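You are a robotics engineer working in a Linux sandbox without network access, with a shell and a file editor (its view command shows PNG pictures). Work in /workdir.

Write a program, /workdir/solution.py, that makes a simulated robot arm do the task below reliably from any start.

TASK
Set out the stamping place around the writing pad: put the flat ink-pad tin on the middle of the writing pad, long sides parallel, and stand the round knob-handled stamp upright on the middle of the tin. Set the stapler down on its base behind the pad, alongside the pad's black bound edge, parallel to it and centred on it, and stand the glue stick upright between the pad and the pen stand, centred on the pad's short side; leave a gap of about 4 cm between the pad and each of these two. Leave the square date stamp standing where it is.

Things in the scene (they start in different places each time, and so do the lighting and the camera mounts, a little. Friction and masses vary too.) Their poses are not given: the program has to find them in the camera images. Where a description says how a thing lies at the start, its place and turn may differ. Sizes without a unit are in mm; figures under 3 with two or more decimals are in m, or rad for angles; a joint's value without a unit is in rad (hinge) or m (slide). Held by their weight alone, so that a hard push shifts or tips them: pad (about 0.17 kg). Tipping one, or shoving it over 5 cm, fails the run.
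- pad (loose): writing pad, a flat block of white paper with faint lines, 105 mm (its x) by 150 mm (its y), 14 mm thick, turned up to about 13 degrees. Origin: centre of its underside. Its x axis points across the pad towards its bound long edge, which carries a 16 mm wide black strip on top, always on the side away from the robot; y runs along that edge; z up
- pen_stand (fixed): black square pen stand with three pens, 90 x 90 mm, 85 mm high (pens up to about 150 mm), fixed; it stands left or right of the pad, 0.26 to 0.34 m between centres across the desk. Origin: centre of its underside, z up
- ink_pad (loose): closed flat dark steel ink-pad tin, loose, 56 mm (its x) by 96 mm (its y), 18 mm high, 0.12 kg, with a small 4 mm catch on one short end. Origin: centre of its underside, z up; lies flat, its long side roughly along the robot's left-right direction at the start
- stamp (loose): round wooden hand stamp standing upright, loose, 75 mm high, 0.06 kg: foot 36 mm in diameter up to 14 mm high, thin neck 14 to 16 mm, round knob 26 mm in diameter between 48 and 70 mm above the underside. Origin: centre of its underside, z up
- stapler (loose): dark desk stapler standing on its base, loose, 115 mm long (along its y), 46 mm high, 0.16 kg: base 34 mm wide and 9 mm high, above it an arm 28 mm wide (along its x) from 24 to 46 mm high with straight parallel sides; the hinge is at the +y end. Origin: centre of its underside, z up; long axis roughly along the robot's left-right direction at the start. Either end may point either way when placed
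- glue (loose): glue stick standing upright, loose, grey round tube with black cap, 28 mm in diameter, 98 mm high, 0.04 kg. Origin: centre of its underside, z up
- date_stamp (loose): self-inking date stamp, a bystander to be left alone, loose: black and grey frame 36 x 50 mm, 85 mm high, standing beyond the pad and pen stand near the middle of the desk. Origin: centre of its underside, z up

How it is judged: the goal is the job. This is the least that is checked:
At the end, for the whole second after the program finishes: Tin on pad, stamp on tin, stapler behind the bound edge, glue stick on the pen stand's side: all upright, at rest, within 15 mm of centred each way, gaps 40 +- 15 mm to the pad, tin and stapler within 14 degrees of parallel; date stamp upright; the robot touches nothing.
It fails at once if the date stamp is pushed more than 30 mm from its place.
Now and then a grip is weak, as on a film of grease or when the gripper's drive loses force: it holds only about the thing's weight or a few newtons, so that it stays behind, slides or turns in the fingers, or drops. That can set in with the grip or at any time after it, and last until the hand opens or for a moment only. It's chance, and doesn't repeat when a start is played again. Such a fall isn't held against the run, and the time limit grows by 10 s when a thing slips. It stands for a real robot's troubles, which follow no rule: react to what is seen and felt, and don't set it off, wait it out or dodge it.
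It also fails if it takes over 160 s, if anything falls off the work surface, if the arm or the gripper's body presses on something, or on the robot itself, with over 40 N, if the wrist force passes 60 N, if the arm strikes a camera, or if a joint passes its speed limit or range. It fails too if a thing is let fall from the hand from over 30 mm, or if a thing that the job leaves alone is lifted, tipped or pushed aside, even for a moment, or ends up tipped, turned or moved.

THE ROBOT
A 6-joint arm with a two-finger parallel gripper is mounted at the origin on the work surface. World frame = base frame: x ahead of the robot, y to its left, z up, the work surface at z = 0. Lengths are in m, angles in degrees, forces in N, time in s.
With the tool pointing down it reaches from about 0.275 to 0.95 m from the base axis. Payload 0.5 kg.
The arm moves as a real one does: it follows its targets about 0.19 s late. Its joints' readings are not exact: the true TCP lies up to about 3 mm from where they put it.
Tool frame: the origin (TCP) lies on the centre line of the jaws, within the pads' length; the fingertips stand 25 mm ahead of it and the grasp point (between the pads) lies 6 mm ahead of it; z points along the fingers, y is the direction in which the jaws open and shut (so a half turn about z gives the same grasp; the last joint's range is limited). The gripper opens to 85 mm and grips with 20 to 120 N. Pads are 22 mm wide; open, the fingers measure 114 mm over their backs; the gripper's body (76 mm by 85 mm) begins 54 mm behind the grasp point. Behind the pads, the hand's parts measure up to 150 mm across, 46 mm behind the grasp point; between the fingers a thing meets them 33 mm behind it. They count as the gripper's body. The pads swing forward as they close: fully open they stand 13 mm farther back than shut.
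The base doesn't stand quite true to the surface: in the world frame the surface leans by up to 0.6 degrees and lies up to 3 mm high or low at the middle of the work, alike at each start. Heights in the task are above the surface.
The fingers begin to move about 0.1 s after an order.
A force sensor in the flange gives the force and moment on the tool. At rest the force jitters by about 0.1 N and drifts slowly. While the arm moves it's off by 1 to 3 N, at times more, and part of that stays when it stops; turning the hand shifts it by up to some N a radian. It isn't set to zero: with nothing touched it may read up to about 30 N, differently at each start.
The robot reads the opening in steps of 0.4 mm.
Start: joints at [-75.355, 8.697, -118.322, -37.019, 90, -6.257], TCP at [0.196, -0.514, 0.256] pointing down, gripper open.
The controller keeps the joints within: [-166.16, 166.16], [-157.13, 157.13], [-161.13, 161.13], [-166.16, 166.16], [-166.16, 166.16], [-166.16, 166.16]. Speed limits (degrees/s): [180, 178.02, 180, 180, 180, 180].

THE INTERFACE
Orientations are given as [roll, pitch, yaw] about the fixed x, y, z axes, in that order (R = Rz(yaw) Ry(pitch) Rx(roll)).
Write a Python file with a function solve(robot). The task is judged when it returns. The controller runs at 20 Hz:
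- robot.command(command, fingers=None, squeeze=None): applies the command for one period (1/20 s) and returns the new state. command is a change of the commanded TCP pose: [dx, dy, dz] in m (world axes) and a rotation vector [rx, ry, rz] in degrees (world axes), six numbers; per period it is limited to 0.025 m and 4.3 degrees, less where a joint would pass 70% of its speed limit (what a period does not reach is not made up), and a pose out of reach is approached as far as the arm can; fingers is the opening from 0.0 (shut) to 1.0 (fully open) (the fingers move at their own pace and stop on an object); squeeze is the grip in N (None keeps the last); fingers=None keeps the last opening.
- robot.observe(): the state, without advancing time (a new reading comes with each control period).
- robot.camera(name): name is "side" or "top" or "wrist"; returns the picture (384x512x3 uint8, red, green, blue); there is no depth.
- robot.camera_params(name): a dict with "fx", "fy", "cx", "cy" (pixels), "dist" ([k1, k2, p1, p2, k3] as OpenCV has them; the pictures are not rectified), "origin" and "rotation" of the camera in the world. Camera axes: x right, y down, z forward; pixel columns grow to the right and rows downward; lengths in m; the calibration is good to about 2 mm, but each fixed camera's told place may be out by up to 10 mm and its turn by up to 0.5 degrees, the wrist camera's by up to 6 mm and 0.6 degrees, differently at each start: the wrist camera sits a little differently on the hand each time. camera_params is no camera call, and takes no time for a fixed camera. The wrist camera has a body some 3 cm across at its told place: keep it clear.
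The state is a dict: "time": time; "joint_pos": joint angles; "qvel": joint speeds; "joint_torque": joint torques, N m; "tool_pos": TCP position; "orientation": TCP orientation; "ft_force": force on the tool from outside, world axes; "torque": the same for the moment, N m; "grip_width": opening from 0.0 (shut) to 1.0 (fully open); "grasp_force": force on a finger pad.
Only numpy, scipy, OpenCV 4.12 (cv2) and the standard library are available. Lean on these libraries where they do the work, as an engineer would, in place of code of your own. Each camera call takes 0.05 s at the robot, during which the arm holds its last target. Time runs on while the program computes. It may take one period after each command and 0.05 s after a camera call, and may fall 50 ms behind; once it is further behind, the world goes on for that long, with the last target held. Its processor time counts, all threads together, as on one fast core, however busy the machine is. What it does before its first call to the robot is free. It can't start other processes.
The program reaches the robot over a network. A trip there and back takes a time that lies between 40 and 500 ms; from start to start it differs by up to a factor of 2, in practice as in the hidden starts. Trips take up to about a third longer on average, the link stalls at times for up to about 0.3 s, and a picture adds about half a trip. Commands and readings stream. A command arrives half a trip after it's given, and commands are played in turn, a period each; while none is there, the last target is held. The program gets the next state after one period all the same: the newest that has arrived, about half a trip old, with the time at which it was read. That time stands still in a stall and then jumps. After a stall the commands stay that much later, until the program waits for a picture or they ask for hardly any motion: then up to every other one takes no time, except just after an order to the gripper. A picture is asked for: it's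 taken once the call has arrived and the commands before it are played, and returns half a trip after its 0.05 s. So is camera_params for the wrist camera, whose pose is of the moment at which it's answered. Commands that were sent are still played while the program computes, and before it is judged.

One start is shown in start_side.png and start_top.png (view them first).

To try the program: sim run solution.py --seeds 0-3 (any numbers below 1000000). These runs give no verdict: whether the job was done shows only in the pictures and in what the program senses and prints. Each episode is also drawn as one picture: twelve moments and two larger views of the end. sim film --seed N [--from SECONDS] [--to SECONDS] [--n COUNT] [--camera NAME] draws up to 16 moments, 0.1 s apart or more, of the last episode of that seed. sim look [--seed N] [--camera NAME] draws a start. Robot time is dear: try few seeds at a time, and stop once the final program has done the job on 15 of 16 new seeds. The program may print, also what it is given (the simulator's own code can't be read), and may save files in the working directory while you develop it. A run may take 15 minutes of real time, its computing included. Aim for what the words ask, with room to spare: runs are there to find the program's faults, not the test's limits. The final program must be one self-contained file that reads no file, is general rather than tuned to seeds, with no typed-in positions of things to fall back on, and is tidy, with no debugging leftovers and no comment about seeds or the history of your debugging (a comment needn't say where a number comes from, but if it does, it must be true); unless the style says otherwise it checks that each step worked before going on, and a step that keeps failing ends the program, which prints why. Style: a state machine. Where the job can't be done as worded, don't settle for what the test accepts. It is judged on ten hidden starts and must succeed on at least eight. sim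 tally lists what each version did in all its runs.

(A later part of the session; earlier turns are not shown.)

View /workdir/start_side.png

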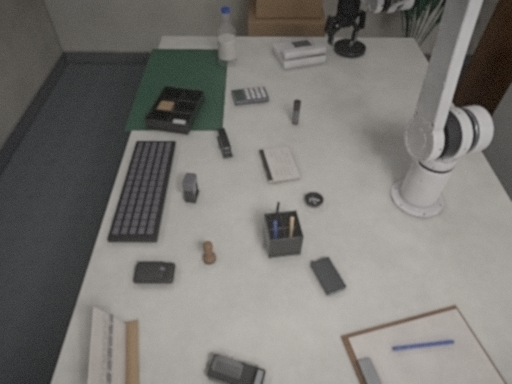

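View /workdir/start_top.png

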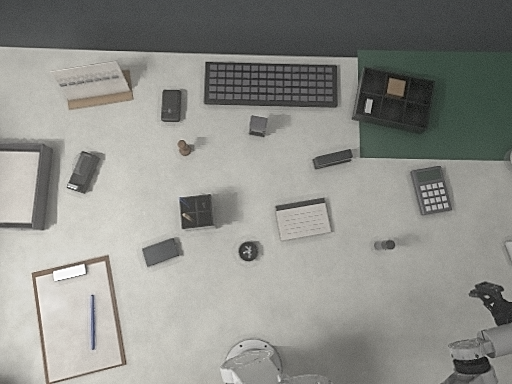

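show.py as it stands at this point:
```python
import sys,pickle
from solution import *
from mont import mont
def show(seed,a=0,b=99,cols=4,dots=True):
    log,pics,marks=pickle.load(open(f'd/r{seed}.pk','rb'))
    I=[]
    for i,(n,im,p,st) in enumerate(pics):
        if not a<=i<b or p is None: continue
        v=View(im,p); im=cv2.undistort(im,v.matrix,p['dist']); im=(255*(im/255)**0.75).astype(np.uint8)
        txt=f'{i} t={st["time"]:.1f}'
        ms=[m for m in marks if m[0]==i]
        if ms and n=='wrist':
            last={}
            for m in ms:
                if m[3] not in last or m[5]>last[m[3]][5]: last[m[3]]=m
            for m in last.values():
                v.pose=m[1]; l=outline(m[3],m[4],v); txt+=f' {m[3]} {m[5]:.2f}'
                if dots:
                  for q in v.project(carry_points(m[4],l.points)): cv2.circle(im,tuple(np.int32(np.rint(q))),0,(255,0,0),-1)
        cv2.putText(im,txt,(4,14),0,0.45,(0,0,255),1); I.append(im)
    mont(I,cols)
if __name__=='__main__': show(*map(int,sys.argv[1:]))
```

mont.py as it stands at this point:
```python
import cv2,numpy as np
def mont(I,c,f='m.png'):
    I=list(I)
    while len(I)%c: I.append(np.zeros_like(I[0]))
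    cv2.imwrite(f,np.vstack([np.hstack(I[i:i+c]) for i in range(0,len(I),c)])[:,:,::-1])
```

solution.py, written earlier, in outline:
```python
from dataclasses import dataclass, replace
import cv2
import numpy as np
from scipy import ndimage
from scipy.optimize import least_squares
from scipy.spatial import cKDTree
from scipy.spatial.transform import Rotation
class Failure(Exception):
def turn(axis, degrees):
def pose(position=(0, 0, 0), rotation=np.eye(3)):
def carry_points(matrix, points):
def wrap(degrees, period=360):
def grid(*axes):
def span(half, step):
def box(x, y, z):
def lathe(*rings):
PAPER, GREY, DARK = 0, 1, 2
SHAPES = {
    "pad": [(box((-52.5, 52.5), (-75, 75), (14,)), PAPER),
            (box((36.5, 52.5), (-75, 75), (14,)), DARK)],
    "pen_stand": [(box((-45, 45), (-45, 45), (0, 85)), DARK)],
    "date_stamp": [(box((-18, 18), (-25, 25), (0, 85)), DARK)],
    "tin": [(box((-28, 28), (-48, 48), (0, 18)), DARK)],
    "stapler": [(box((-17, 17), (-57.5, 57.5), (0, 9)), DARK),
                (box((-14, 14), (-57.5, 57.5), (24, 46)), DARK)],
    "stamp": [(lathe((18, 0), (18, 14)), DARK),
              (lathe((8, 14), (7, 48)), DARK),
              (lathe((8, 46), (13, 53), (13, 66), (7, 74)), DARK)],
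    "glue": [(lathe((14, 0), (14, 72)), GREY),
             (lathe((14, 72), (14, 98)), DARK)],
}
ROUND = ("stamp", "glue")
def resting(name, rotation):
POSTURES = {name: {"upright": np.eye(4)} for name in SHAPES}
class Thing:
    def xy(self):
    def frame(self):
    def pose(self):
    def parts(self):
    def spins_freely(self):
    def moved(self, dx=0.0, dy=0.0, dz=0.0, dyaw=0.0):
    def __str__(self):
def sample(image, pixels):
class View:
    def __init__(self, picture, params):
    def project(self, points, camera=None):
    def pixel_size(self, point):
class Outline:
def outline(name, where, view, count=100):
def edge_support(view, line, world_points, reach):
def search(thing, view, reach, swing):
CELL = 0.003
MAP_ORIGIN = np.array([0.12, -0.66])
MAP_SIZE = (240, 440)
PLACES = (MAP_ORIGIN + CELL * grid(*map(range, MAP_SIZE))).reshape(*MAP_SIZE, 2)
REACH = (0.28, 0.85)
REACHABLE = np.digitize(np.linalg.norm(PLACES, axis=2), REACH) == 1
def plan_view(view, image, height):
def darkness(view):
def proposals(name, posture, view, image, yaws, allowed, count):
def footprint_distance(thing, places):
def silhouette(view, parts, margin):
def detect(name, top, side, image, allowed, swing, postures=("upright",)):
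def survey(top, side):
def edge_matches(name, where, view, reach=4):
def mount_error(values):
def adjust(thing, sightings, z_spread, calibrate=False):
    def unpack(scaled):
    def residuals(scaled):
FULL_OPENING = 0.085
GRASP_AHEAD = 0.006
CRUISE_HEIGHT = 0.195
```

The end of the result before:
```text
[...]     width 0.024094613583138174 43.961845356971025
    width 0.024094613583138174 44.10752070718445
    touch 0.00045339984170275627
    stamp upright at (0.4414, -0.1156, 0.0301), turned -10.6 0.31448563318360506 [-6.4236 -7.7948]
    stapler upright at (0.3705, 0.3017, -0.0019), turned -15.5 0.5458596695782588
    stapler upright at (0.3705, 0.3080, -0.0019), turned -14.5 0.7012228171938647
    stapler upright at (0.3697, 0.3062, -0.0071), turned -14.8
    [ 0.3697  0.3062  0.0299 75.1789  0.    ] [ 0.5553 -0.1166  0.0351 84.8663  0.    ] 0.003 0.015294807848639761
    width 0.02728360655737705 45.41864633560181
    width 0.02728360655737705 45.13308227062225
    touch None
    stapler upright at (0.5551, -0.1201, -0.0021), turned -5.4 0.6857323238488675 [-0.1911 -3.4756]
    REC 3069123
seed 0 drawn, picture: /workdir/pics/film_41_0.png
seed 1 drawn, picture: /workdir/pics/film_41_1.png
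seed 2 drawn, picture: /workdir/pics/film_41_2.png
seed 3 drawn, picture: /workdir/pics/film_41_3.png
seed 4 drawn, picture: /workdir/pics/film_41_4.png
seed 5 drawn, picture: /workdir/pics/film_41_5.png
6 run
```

```bash
cd /workdir; cat > peaks.py <<'E'
import pickle,numpy as np,sys
from scipy.ndimage import median_filter
np.set_printoptions(precision=4,suppress=True)
for sd in sys.argv[1:]:
    log,pics,m=pickle.load(open(f'd/r{sd}.pk','rb'))
    F=np.array([s['ft_force'] for c,f,s in log]); d=np.linalg.norm(F-median_filter(F,(61,1)),axis=1)
    i=0
    while i<len(d):
        if d[i]>9:
            j=i+d[i:i+20].argmax(); s=log[j][2]
            print(sd,round(s['time'],2),round(d[j],1),F[j]-np.median(F[max(j-30,0):j+30],0),s['tool_pos'],round(s['grip_width']*85,1),round(s['grasp_force'])); i+=20
        i+=1
E
python3 peaks.py 0 3 4 5; cat > seg.py <<'E'
import pickle,numpy as np,sys
np.set_printoptions(precision=4,suppress=True,linewidth=200)
log,pics,m=pickle.load(open(f'd/r{sys.argv[1]}.pk','rb'))
for c,f,s in log[::int(sys.argv[4]) if len(sys.argv)>4 else 1]:
  if float(sys.argv[2])<=s['time']<=float(sys.argv[3]): print(round(s['time'],2),round(c[2]*1000,2),f,s['tool_pos'],s['ft_force'].round(1),s['torque'].round(2),round(s['grip_width']*85,1),round(s['grasp_force']))
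E
python3 show.py 0 11 29 
```

View /workdir/m.png

```text
0 12.23 10.9 [-3.521  -0.2445 10.3204] [0.5608 0.1393 0.0363] 0.0 5
0 28.34 16.9 [-3.5668  0.3472 16.4927] [0.5352 0.0127 0.0791] 26.9 46
0 37.27 44.2 [-15.0105 -16.5568  38.1884] [0.3634 0.3374 0.0143] 80.1 19
0 46.38 15.7 [-4.9093 -0.5772 14.8655] [0.5613 0.1395 0.038 ] 54.6 49
0 53.61 12.4 [-5.0147 -1.8529 11.126 ] [0.6171 0.3276 0.0627] 24.4 36
0 61.06 14.3 [-4.6171 -1.3325 13.4647] [0.5637 0.142  0.0949] 24.1 46
0 75.88 16.4 [-1.6857  2.8683 16.035 ] [0.6692 0.1181 0.1143] 27.3 49
3 11.21 15.0 [-3.4216  2.7467 14.3602] [ 0.4564 -0.2365  0.0364] 0.0 7
3 25.7 16.9 [-3.1092  0.8781 16.5983] [ 0.4502 -0.1072  0.0794] 26.9 46
3 49.29 35.6 [-15.1382  -9.6058  30.7754] [0.4696 0.2827 0.013 ] 80.1 15
3 80.09 14.9 [-3.6194  2.3505 14.2441] [ 0.4585 -0.2356  0.0953] 24.1 46
4 11.68 15.6 [-4.7668 -1.0342 14.8317] [0.4836 0.1517 0.0372] 0.0 7
4 26.77 12.9 [-2.5991  0.3406 12.608 ] [0.4631 0.0245 0.0786] 26.9 46
4 53.36 24.4 [-11.6082   5.7993  20.6388] [ 0.6073 -0.2501  0.0099] 80.1 10
4 62.8 13.1 [-3.9726 -0.5483 12.5338] [0.4847 0.1519 0.0388] 54.6 53
4 77.55 16.2 [-4.5717 -1.2528 15.5635] [0.4864 0.1521 0.0948] 24.1 46
5 11.22 15.6 [-4.489   1.5132 14.8238] [ 0.4458 -0.107   0.037 ] -0.0 8
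5 26.62 15.3 [-2.8078  0.2857 15.0543] [0.459  0.0211 0.0797] 26.9 46
5 35.89 17.8 [-9.2621  5.0992 14.2721] [ 0.6273 -0.351   0.0092] 80.1 7
5 44.81 18.2 [-4.7127  1.6414 17.5789] [ 0.4478 -0.1078  0.0386] 54.6 54
5 62.23 18.3 [-5.3107  1.856  17.3823] [ 0.4491 -0.1086  0.0954] 24.1 46
```

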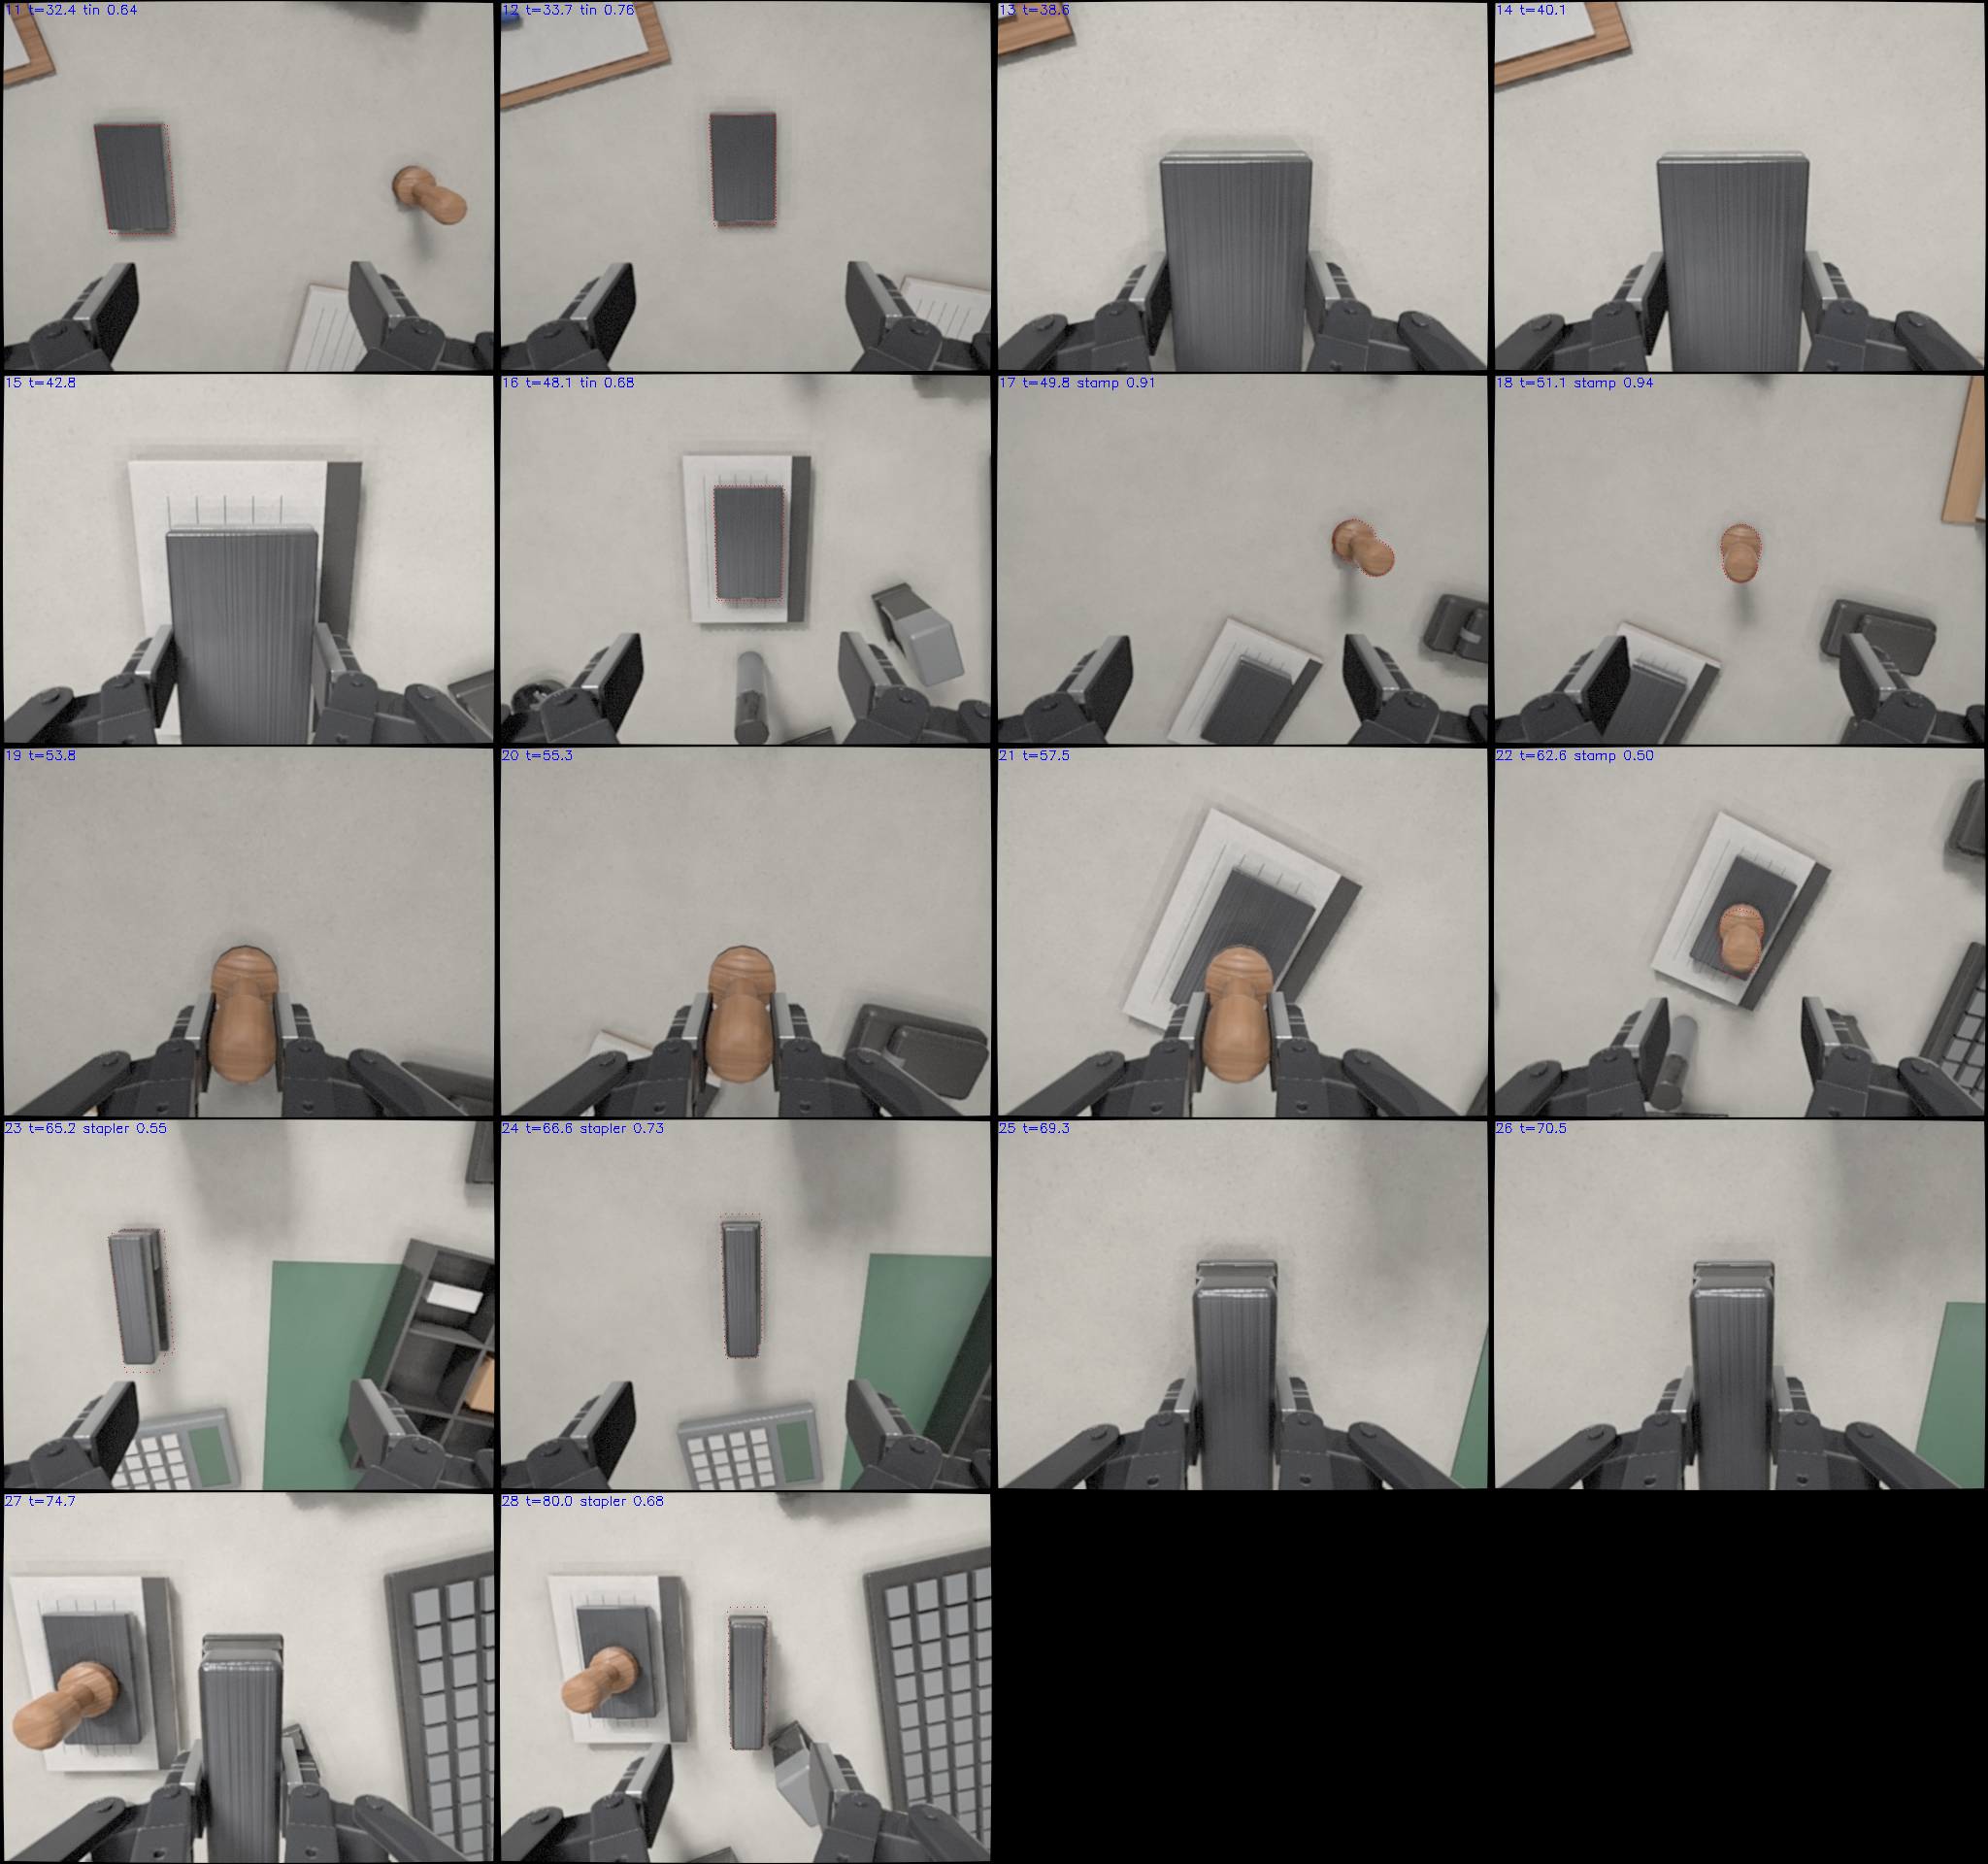

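```bash
cd /workdir; python3 seg.py 0 36.8 37.8; python3 seg.py 0 75.5 76.6;  python3 seg.py 3 50 58 5; python3 -c "
import pickle,cv2,numpy as np
from mont import mont
log,pics,m=pickle.load(open('d/r0.pk','rb'))
def c(i,x,y,s=4,pics=pics): 
    im=pics[i][1]; x=min(max(x,60),452);y=min(max(y,80),304)
    return (255*(cv2.resize(im[y-80:y+80,x-60:x+60],None,fx=s,fy=s,interpolation=cv2.INTER_CUBIC)/255)**.7).astype(np.uint8)
mont([c(11,135,180),c(23,140,185),c(28,255,200),c(28,320,290),c(4,440,260),c(10,258,195),c(16,255,290),c(2,170,320)],4)
"
```

View /workdir/m.png

```text
36.83 -0.5 None [0.3632 0.3371 0.017 ] [-1.3 -5.5 -7.7] [-0.21 -0.03  0.05] 80.1 0
36.88 -0.5 None [0.3632 0.3371 0.0165] [-1.8 -5.9 -7.8] [-0.21 -0.02  0.06] 80.1 0
36.92 -0.5 None [0.3632 0.3371 0.016 ] [-1.2 -5.4 -7.9] [-0.21 -0.03  0.06] 80.1 0
36.98 -0.5 None [0.3632 0.3371 0.0155] [-1.3 -5.4 -7.6] [-0.21 -0.01  0.04] 80.1 0
37.02 -0.5 None [0.3632 0.3371 0.015 ] [-1.1 -5.5 -8. ] [-0.2  -0.03  0.05] 80.1 0
37.08 -0.5 None [0.3632 0.3371 0.0145] [-1.6 -6.2 -6.8] [-0.25  0.06  0.06] 80.1 1
37.12 -0.5 None [0.3633 0.3373 0.0144] [ -8.6 -13.1  12.3] [-1.56  2.15  0.36] 80.1 10
37.17 3.55 None [0.3633 0.3373 0.0144] [-10.8 -16.8  18. ] [-2.19  2.82  0.51] 80.1 13
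37.23 0.0 None [0.3633 0.3374 0.0144] [-13.8 -19.9  24.8] [-2.73  3.63  0.65] 80.1 16
37.27 0.57 None [0.3634 0.3374 0.0143] [-16.4 -22.3  30.4] [-3.18  4.34  0.73] 80.1 19
37.33 1.14 None [0.3634 0.3374 0.0143] [-16.2 -22.6  30.2] [-3.2   4.31  0.75] 80.1 19
37.38 1.59 None [0.3634 0.3374 0.0143] [-16.  -22.4  30.4] [-3.2   4.32  0.75] 80.1 19
37.42 1.59 None [0.3634 0.3374 0.0144] [-15.4 -21.7  27.8] [-3.07  4.08  0.73] 80.1 18
37.48 1.59 None [0.3633 0.3374 0.0144] [ -9.3 -15.6  12.8] [-1.96  2.35  0.45] 80.1 10
37.52 1.59 None [0.3632 0.3373 0.0146] [-1.2 -7.  -7. ] [-0.38 -0.01  0.09] 80.1 1
37.58 1.59 None [0.363  0.3372 0.0149] [-1.3 -6.1 -8.1] [-0.23 -0.03  0.07] 80.1 0
37.62 1.01 None [0.363  0.3372 0.0158] [-2.  -6.4 -8.7] [-0.22 -0.02  0.06] 80.1 0
37.67 0.44 None [0.3632 0.3374 0.0175] [-1.7 -6.3 -8.2] [-0.23 -0.02  0.06] 80.1 0
37.73 0.0 None [0.3637 0.3377 0.0198] [-1.4 -6.2 -8. ] [-0.22 -0.01  0.07] 80.1 0
37.77 0.0 None [0.3643 0.3381 0.0221] [-1.8 -6.  -8.1] [-0.22 -0.02  0.07] 80.1 0
75.53 -4.0 None [0.6676 0.1176 0.1406] [-2.3 -4.3 -9.4] [-0.19  0.03  0.05] 27.3 47
75.58 -4.0 None [0.6673 0.1175 0.1358] [-1.9 -5.1 -9.2] [-0.22  0.03  0.06] 27.3 47
75.62 -4.0 None [0.667  0.1175 0.1313] [-2.1 -5.2 -8.8] [-0.19  0.03  0.06] 27.3 47
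75.67 -4.0 None [0.6669 0.1175 0.127 ] [-2.4 -4.8 -9.2] [-0.2   0.03  0.05] 27.3 47
75.72 -4.0 None [0.6669 0.1175 0.123 ] [-3.1 -4.5 -9.5] [-0.21  0.01  0.05] 27.3 47
75.78 -4.0 None [0.6669 0.1175 0.1191] [-2.2 -4.6 -8.8] [-0.19  0.02  0.04] 27.3 47
75.83 -4.0 None [0.6681 0.1177 0.1165] [-5.2 -3.4  6.5] [-0.67  0.49 -0.1 ] 27.3 49
75.88 -4.0 None [0.6692 0.1181 0.1143] [-4.4 -1.9  7. ] [-0.51  0.43 -0.08] 27.3 49
75.92 -4.0 None [0.6698 0.1184 0.1116] [-4.9 -1.3  6.4] [-0.44  0.34 -0.04] 27.3 49
75.97 -4.0 None [0.6704 0.1187 0.1084] [-4.  -1.6  6.6] [-0.42  0.26 -0.02] 27.3 50
76.03 -4.0 None [0.6708 0.1188 0.1049] [-3.7 -1.6  6.3] [-0.42  0.18  0.  ] 27.3 50
76.08 -4.0 None [0.6711 0.1189 0.1011] [-3.5 -1.4  5.9] [-0.44  0.16  0.  ] 27.3 51
76.12 -3.71 None [0.6713 0.1189 0.0972] [-3.  -0.8  5.6] [-0.46  0.13  0.01] 27.3 52
76.17 -3.14 None [0.6716 0.1189 0.0933] [-2.9 -1.8  5.2] [-0.47  0.11  0.02] 27.3 52
76.22 -2.57 None [0.6717 0.1189 0.0893] [-3.2 -1.1  4.2] [-0.49  0.1   0.02] 27.3 52
76.28 -2.0 None [0.6718 0.119  0.0854] [-3.1 -1.7  4.3] [-0.47  0.15 -0.  ] 27.3 53
76.33 -1.43 None [0.6709 0.1188 0.0806] [-1.1 -3.  -8.3] [-0.18 -0.01  0.05] 27.3 51
76.38 -0.86 None [0.6682 0.1186 0.0742] [-3.4 -5.4 -9.5] [-0.23  0.07  0.05] 27.3 51
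76.42 -0.29 None [0.6664 0.1184 0.0689] [-3.  -4.1 -9.4] [-0.21  0.06  0.05] 27.3 51
76.47 0.0 None [0.6657 0.1184 0.0653] [-3.1 -5.1 -9.6] [-0.21  0.04  0.05] 27.3 51
76.53 0.0 None [0.6656 0.1184 0.0631] [ -2.9  -4.7 -10.1] [-0.19  0.02  0.05] 27.3 51
76.58 0.0 None [0.6657 0.1184 0.0619] [-2.6 -5.  -9.4] [-0.2   0.02  0.05] 27.3 51
50.04 0.0 None [0.4709 0.2833 0.0252] [ 0.2 -1.5 -0.1] [-0.01 -0.02  0.  ] 80.1 0
50.29 0.0 0.0 [0.4696 0.2827 0.0248] [ 0.6 -1.2  0. ] [-0.02 -0.01 -0.01] 77.6 0
50.54 0.0 0.0 [0.4697 0.2827 0.0253] [ 0.9 -1.1  0.7] [ 0.01 -0.02 -0.01] 54.6 49
51.03 1.71 None [0.4697 0.2824 0.0253] [ 0.3 -0.8  0.8] [ 0.02  0.08 -0.02] 55.3 15
51.28 6.0 None [0.4687 0.2819 0.0276] [ 0.9 -1.4 -2.2] [-0.01  0.01 -0.01] 55.3 15
51.53 5.83 None [0.4695 0.2823 0.0495] [ 0.8 -1.1 -1.8] [-0.01 -0.   -0.01] 55.3 15
51.78 1.55 None [0.47   0.2825 0.0785] [ 1.3 -1.3 -0.7] [-0.02  0.01 -0.01] 55.3 15
52.03 0.0 None [0.4692 0.2821 0.0934] [ 0.5 -0.9 -0.8] [-0.02 -0.   -0.01] 55.3 15
52.52 -0.0 None [0.4687 0.2818 0.0949] [ 0.7 -0.8 -1. ] [-0.01 -0.01  0.  ] 55.3 15
52.77 0.0 None [0.4682 0.2813 0.0963] [ 1.6 -0.9 -0.7] [ 0.02 -0.05 -0.02] 55.3 15
53.02 0.0 None [0.4451 0.2628 0.0959] [ 1.4 -0.4 -1.4] [ 0.01 -0.02 -0.01] 55.3 15
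53.27 -3.02 None [0.4107 0.2325 0.096 ] [ 1.  -0.2 -1.1] [ 0.   -0.   -0.01] 55.3 15
53.52 -1.19 None [0.3774 0.1977 0.0889] [ 1.2 -1.8 -0.6] [-0.01  0.   -0.  ] 55.3 15
53.77 4.06 None [0.35   0.1629 0.0765] [ 2.3 -2.  -0.4] [-0.01  0.01 -0.01] 55.3 15
54.02 0.13 None [0.3279 0.1252 0.0872] [-0.7 -1.7 -2.2] [ 0.   -0.   -0.01] 55.3 15
54.27 0.0 None [0.3111 0.0814 0.0958] [ 0.5 -1.3 -1.1] [ 0.    0.03 -0.  ] 55.3 15
54.52 0.0 None [0.3029 0.033  0.0959] [ 0.  -1.9 -0.8] [-0.01  0.01 -0.01] 55.3 15
54.77 0.51 None [ 0.3041 -0.0153  0.0963] [ 1.4  1.  -1.1] [-0.    0.04 -0.01] 55.3 15
55.02 4.62 None [ 0.3179 -0.0619  0.0983] [-0.6 -1.2 -0.4] [-0.01  0.01  0.  ] 55.3 15
55.27 4.25 None [ 0.3365 -0.1017  0.1096] [ 1.4 -1.2 -1.2] [-0.01  0.   -0.  ] 55.3 15
55.52 -0.25 None [ 0.3611 -0.1374  0.1346] [-0.1 -0.6 -1.4] [-0.01  0.   -0.01] 55.3 15
55.77 -4.5 None [ 0.3917 -0.1737  0.1469] [-0.4 -1.3 -0.5] [-0.02  0.   -0.01] 55.3 15
56.02 -3.24 None [ 0.4222 -0.2055  0.1329] [ 1.  -2.   0.8] [-0.02  0.   -0.01] 55.3 15
56.27 0.0 None [ 0.4455 -0.2275  0.1112] [ 0.7 -0.9 -1.2] [-0.04 -0.01 -0.01] 55.3 15
56.52 0.0 None [ 0.4536 -0.2344  0.105 ] [ 0.5 -1.  -0.9] [-0.02 -0.01 -0.  ] 55.3 15
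57.01 -1.14 None [ 0.455  -0.2355  0.1037] [ 0.7 -1.3 -0.5] [-0.   -0.01 -0.01] 55.3 15
57.27 -4.0 None [ 0.4554 -0.2358  0.1015] [ 0.6 -0.9 -0.7] [ 0.01 -0.01 -0.01] 55.3 15
57.52 -3.77 None [ 0.4564 -0.2365  0.0879] [ 0.8 -2.2 -1.1] [-0.   -0.01 -0.  ] 55.3 15
57.77 -0.91 None [ 0.4565 -0.2366  0.069 ] [ 0.5 -1.2 -0.4] [-0.   -0.01 -0.01] 55.3 15
```

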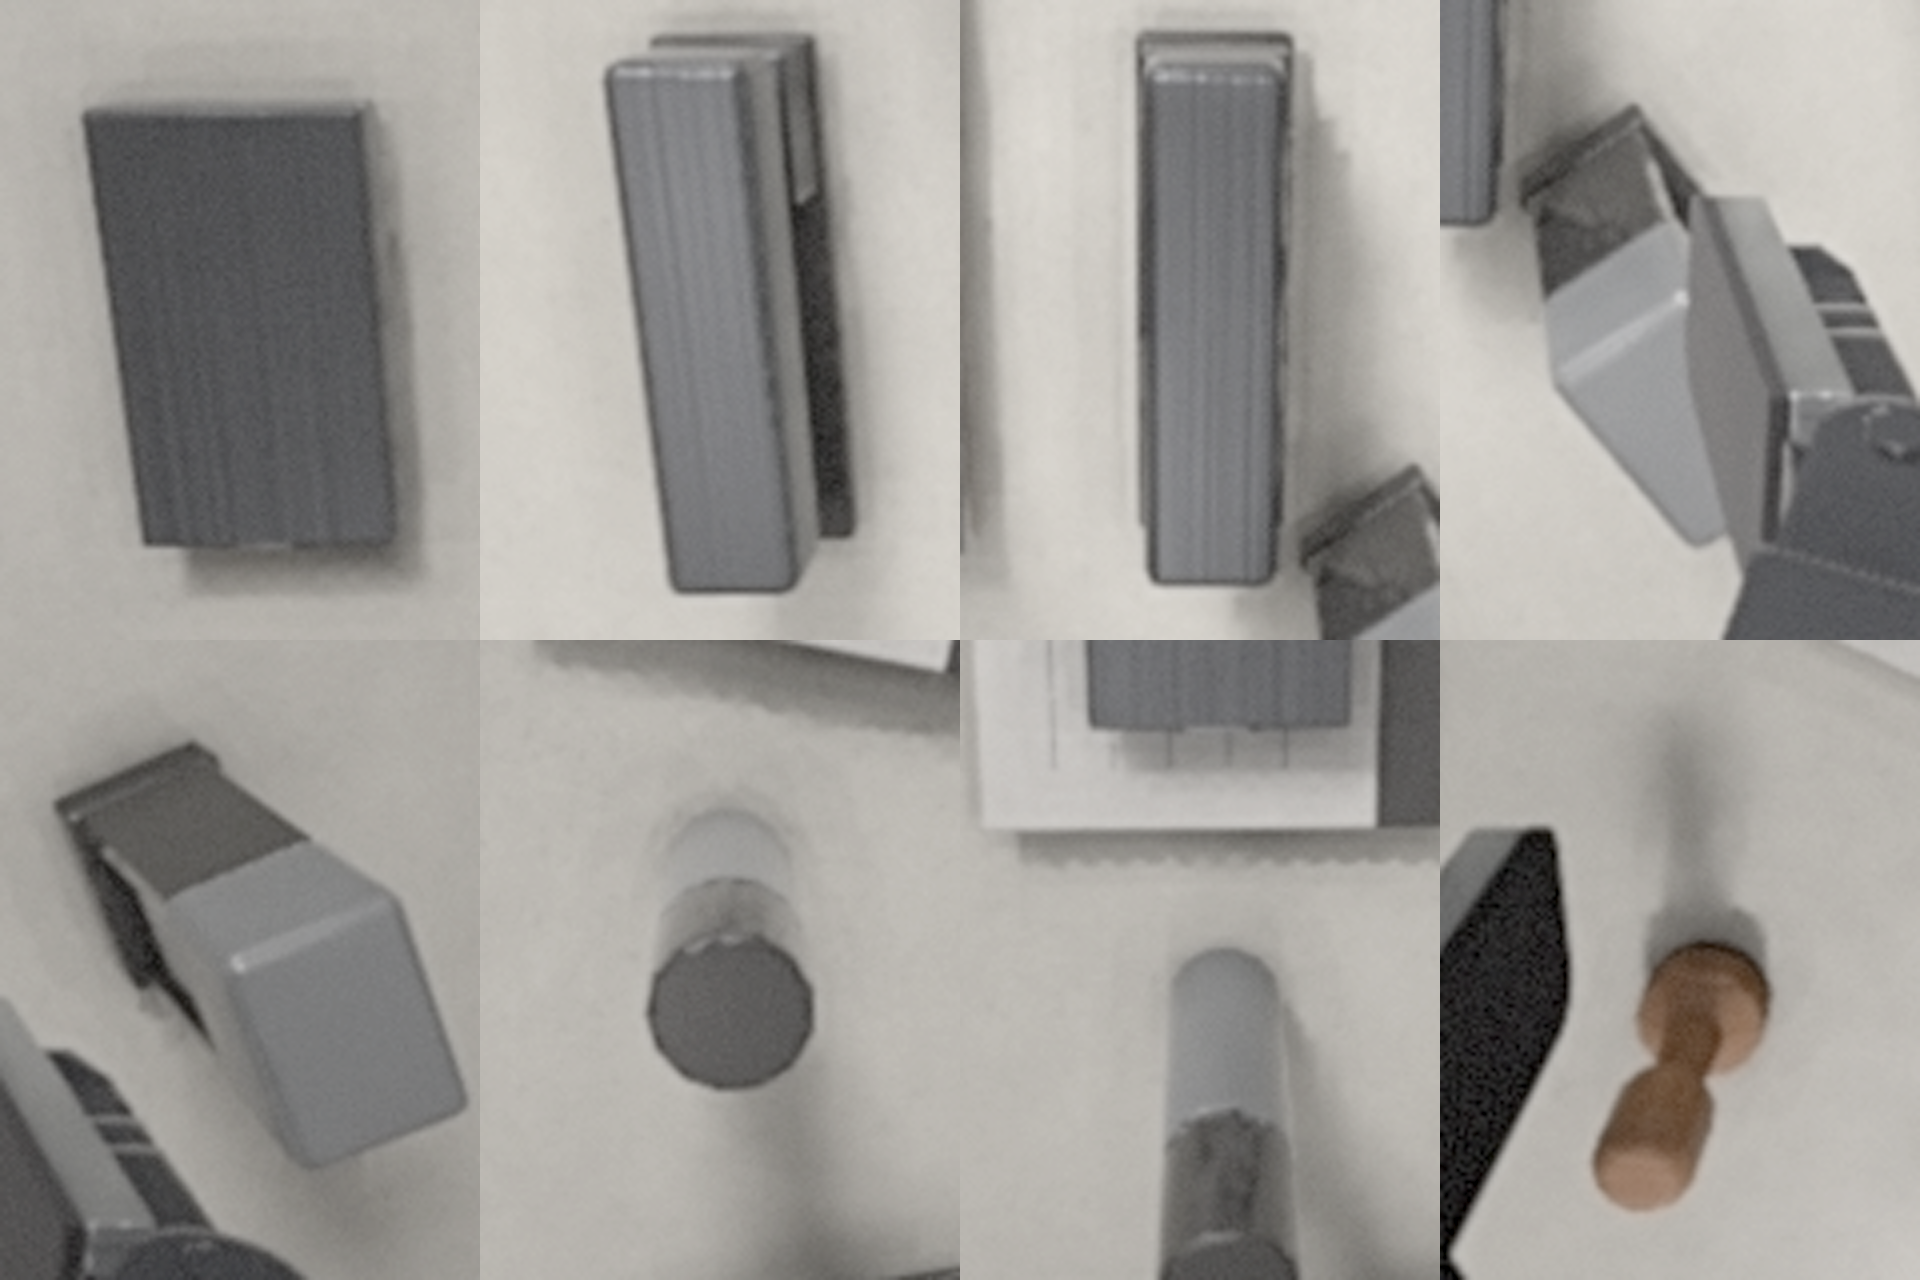

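```bash
cd /workdir; cat > t2.py <<'E'
import pickle, solution as S
from solution import *
np.set_printoptions(precision=1,suppress=True)
def fit(v,T,hx,hy,z):
    # free rectangle at height z
    p=np.array([0,0,0,hx,hy],float)
    for reach in (6,4,2):
        S.SHAPES['q']=[(box((-p[3],p[3]),(-p[4],p[4]),(z,)),DARK)]
        W=lambda p:T@pose([p[0]/1e3,p[1]/1e3,0],turn('z',p[2]))
        P,N,E=edge_matches('q',W(p),v,reach); p0=p.copy()
        f=lambda p:((v.project(carry_points(W(p),P*[p[3]/p0[3],p[4]/p0[4],1]))-E)*N).sum(1)
        p=least_squares(f,p,loss='soft_l1',f_scale=.4).x
    return p*[1,1,1,2,2]
for sd in (0,3,4,5):
    log,pics,marks=pickle.load(open(f'd/r{sd}.pk','rb'))
    for i,vp,parts,name,T,sc in marks:
        v=View(*pics[i][1:3]); v.pose=vp
        if name=='tin': print(name,sd,i,fit(v,T,28,46,18))
        if name=='stapler': print(name,sd,i,fit(v,T,14,55,46),'base',fit(v,T,17,56,9))
E
python3 t2.py | sort
```

```text
stapler 0 23 [ -0.8   3.5   0.   26.8 107.1] base [ -2.    2.1  -0.2  34.3 113.1]
stapler 0 24 [  1.2  -1.3  -0.1  28.8 110.9] base [  0.1  -4.5  -0.1  32.9 112.7]
stapler 0 28 [  0.3  -0.8  -0.4  28.9 113.2] base [ -0.1  -5.3  -0.3  33.  113.3]
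stapler 3 11 [ -1.    3.1  -1.2  26.5 106. ] base [ -1.2   1.8  -1.   33.7 112.4]
stapler 3 12 [  0.8   3.3  -0.2  29.  106. ] base [  0.2   2.   -0.1  33.  112. ]
stapler 3 16 [  0.7  -1.5  -0.1  29.  111.2] base [  0.1  -4.7  -0.1  33.1 113. ]
stapler 4 11 [ -0.3   3.5  -0.5  26.6 107.5] base [-12.7   1.8  -0.5   9.6 113.2]
stapler 4 12 [  1.3  -1.6   0.   29.2 110.6] base [  0.3  -4.6   0.   33.2 112.5]
stapler 4 16 [  0.8  -1.8   0.1  29.3 111.2] base [ -0.   -5.4   0.1  33.3 113.2]
stapler 5 23 [ -0.1   2.8   0.5  27.  107.6] base [  6.4  -0.7   0.5  20.4 118.4]
stapler 5 24 [  0.7  -1.8  -0.2  28.7 111.1] base [ -0.   -5.   -0.2  32.7 113.9]
stapler 5 28 [  0.4   2.6  -0.1  28.9 106.9] base [  0.    1.3  -0.1  32.9 113.1]
tin 0 11 [-0.8  0.5 -0.3 56.5 99.7]
tin 0 12 [  0.2   0.2  -0.2  55.3 101.1]
tin 0 16 [-0.1  1.   0.  55.3 95.1]
tin 3 17 [ 0.8  0.6  0.1 56.1 96. ]
tin 3 18 [ 0.1  0.3 -0.2 55.1 95.2]
tin 3 22 [ 0.  -0.2  0.  55.  94.2]
tin 4 17 [-0.7  2.2  0.2 57.1 94.2]
tin 4 18 [-0.  -0.8  0.3 54.4 92.9]
tin 4 22 [-0.1 -0.2  0.1 55.  93.9]
tin 5 11 [ 1.2  0.6  0.3 55.9 95.4]
tin 5 12 [-0.3  1.6 -0.4 54.6 95.3]
tin 5 16 [-0.2  0.8 -0.1 54.8 95.1]
```

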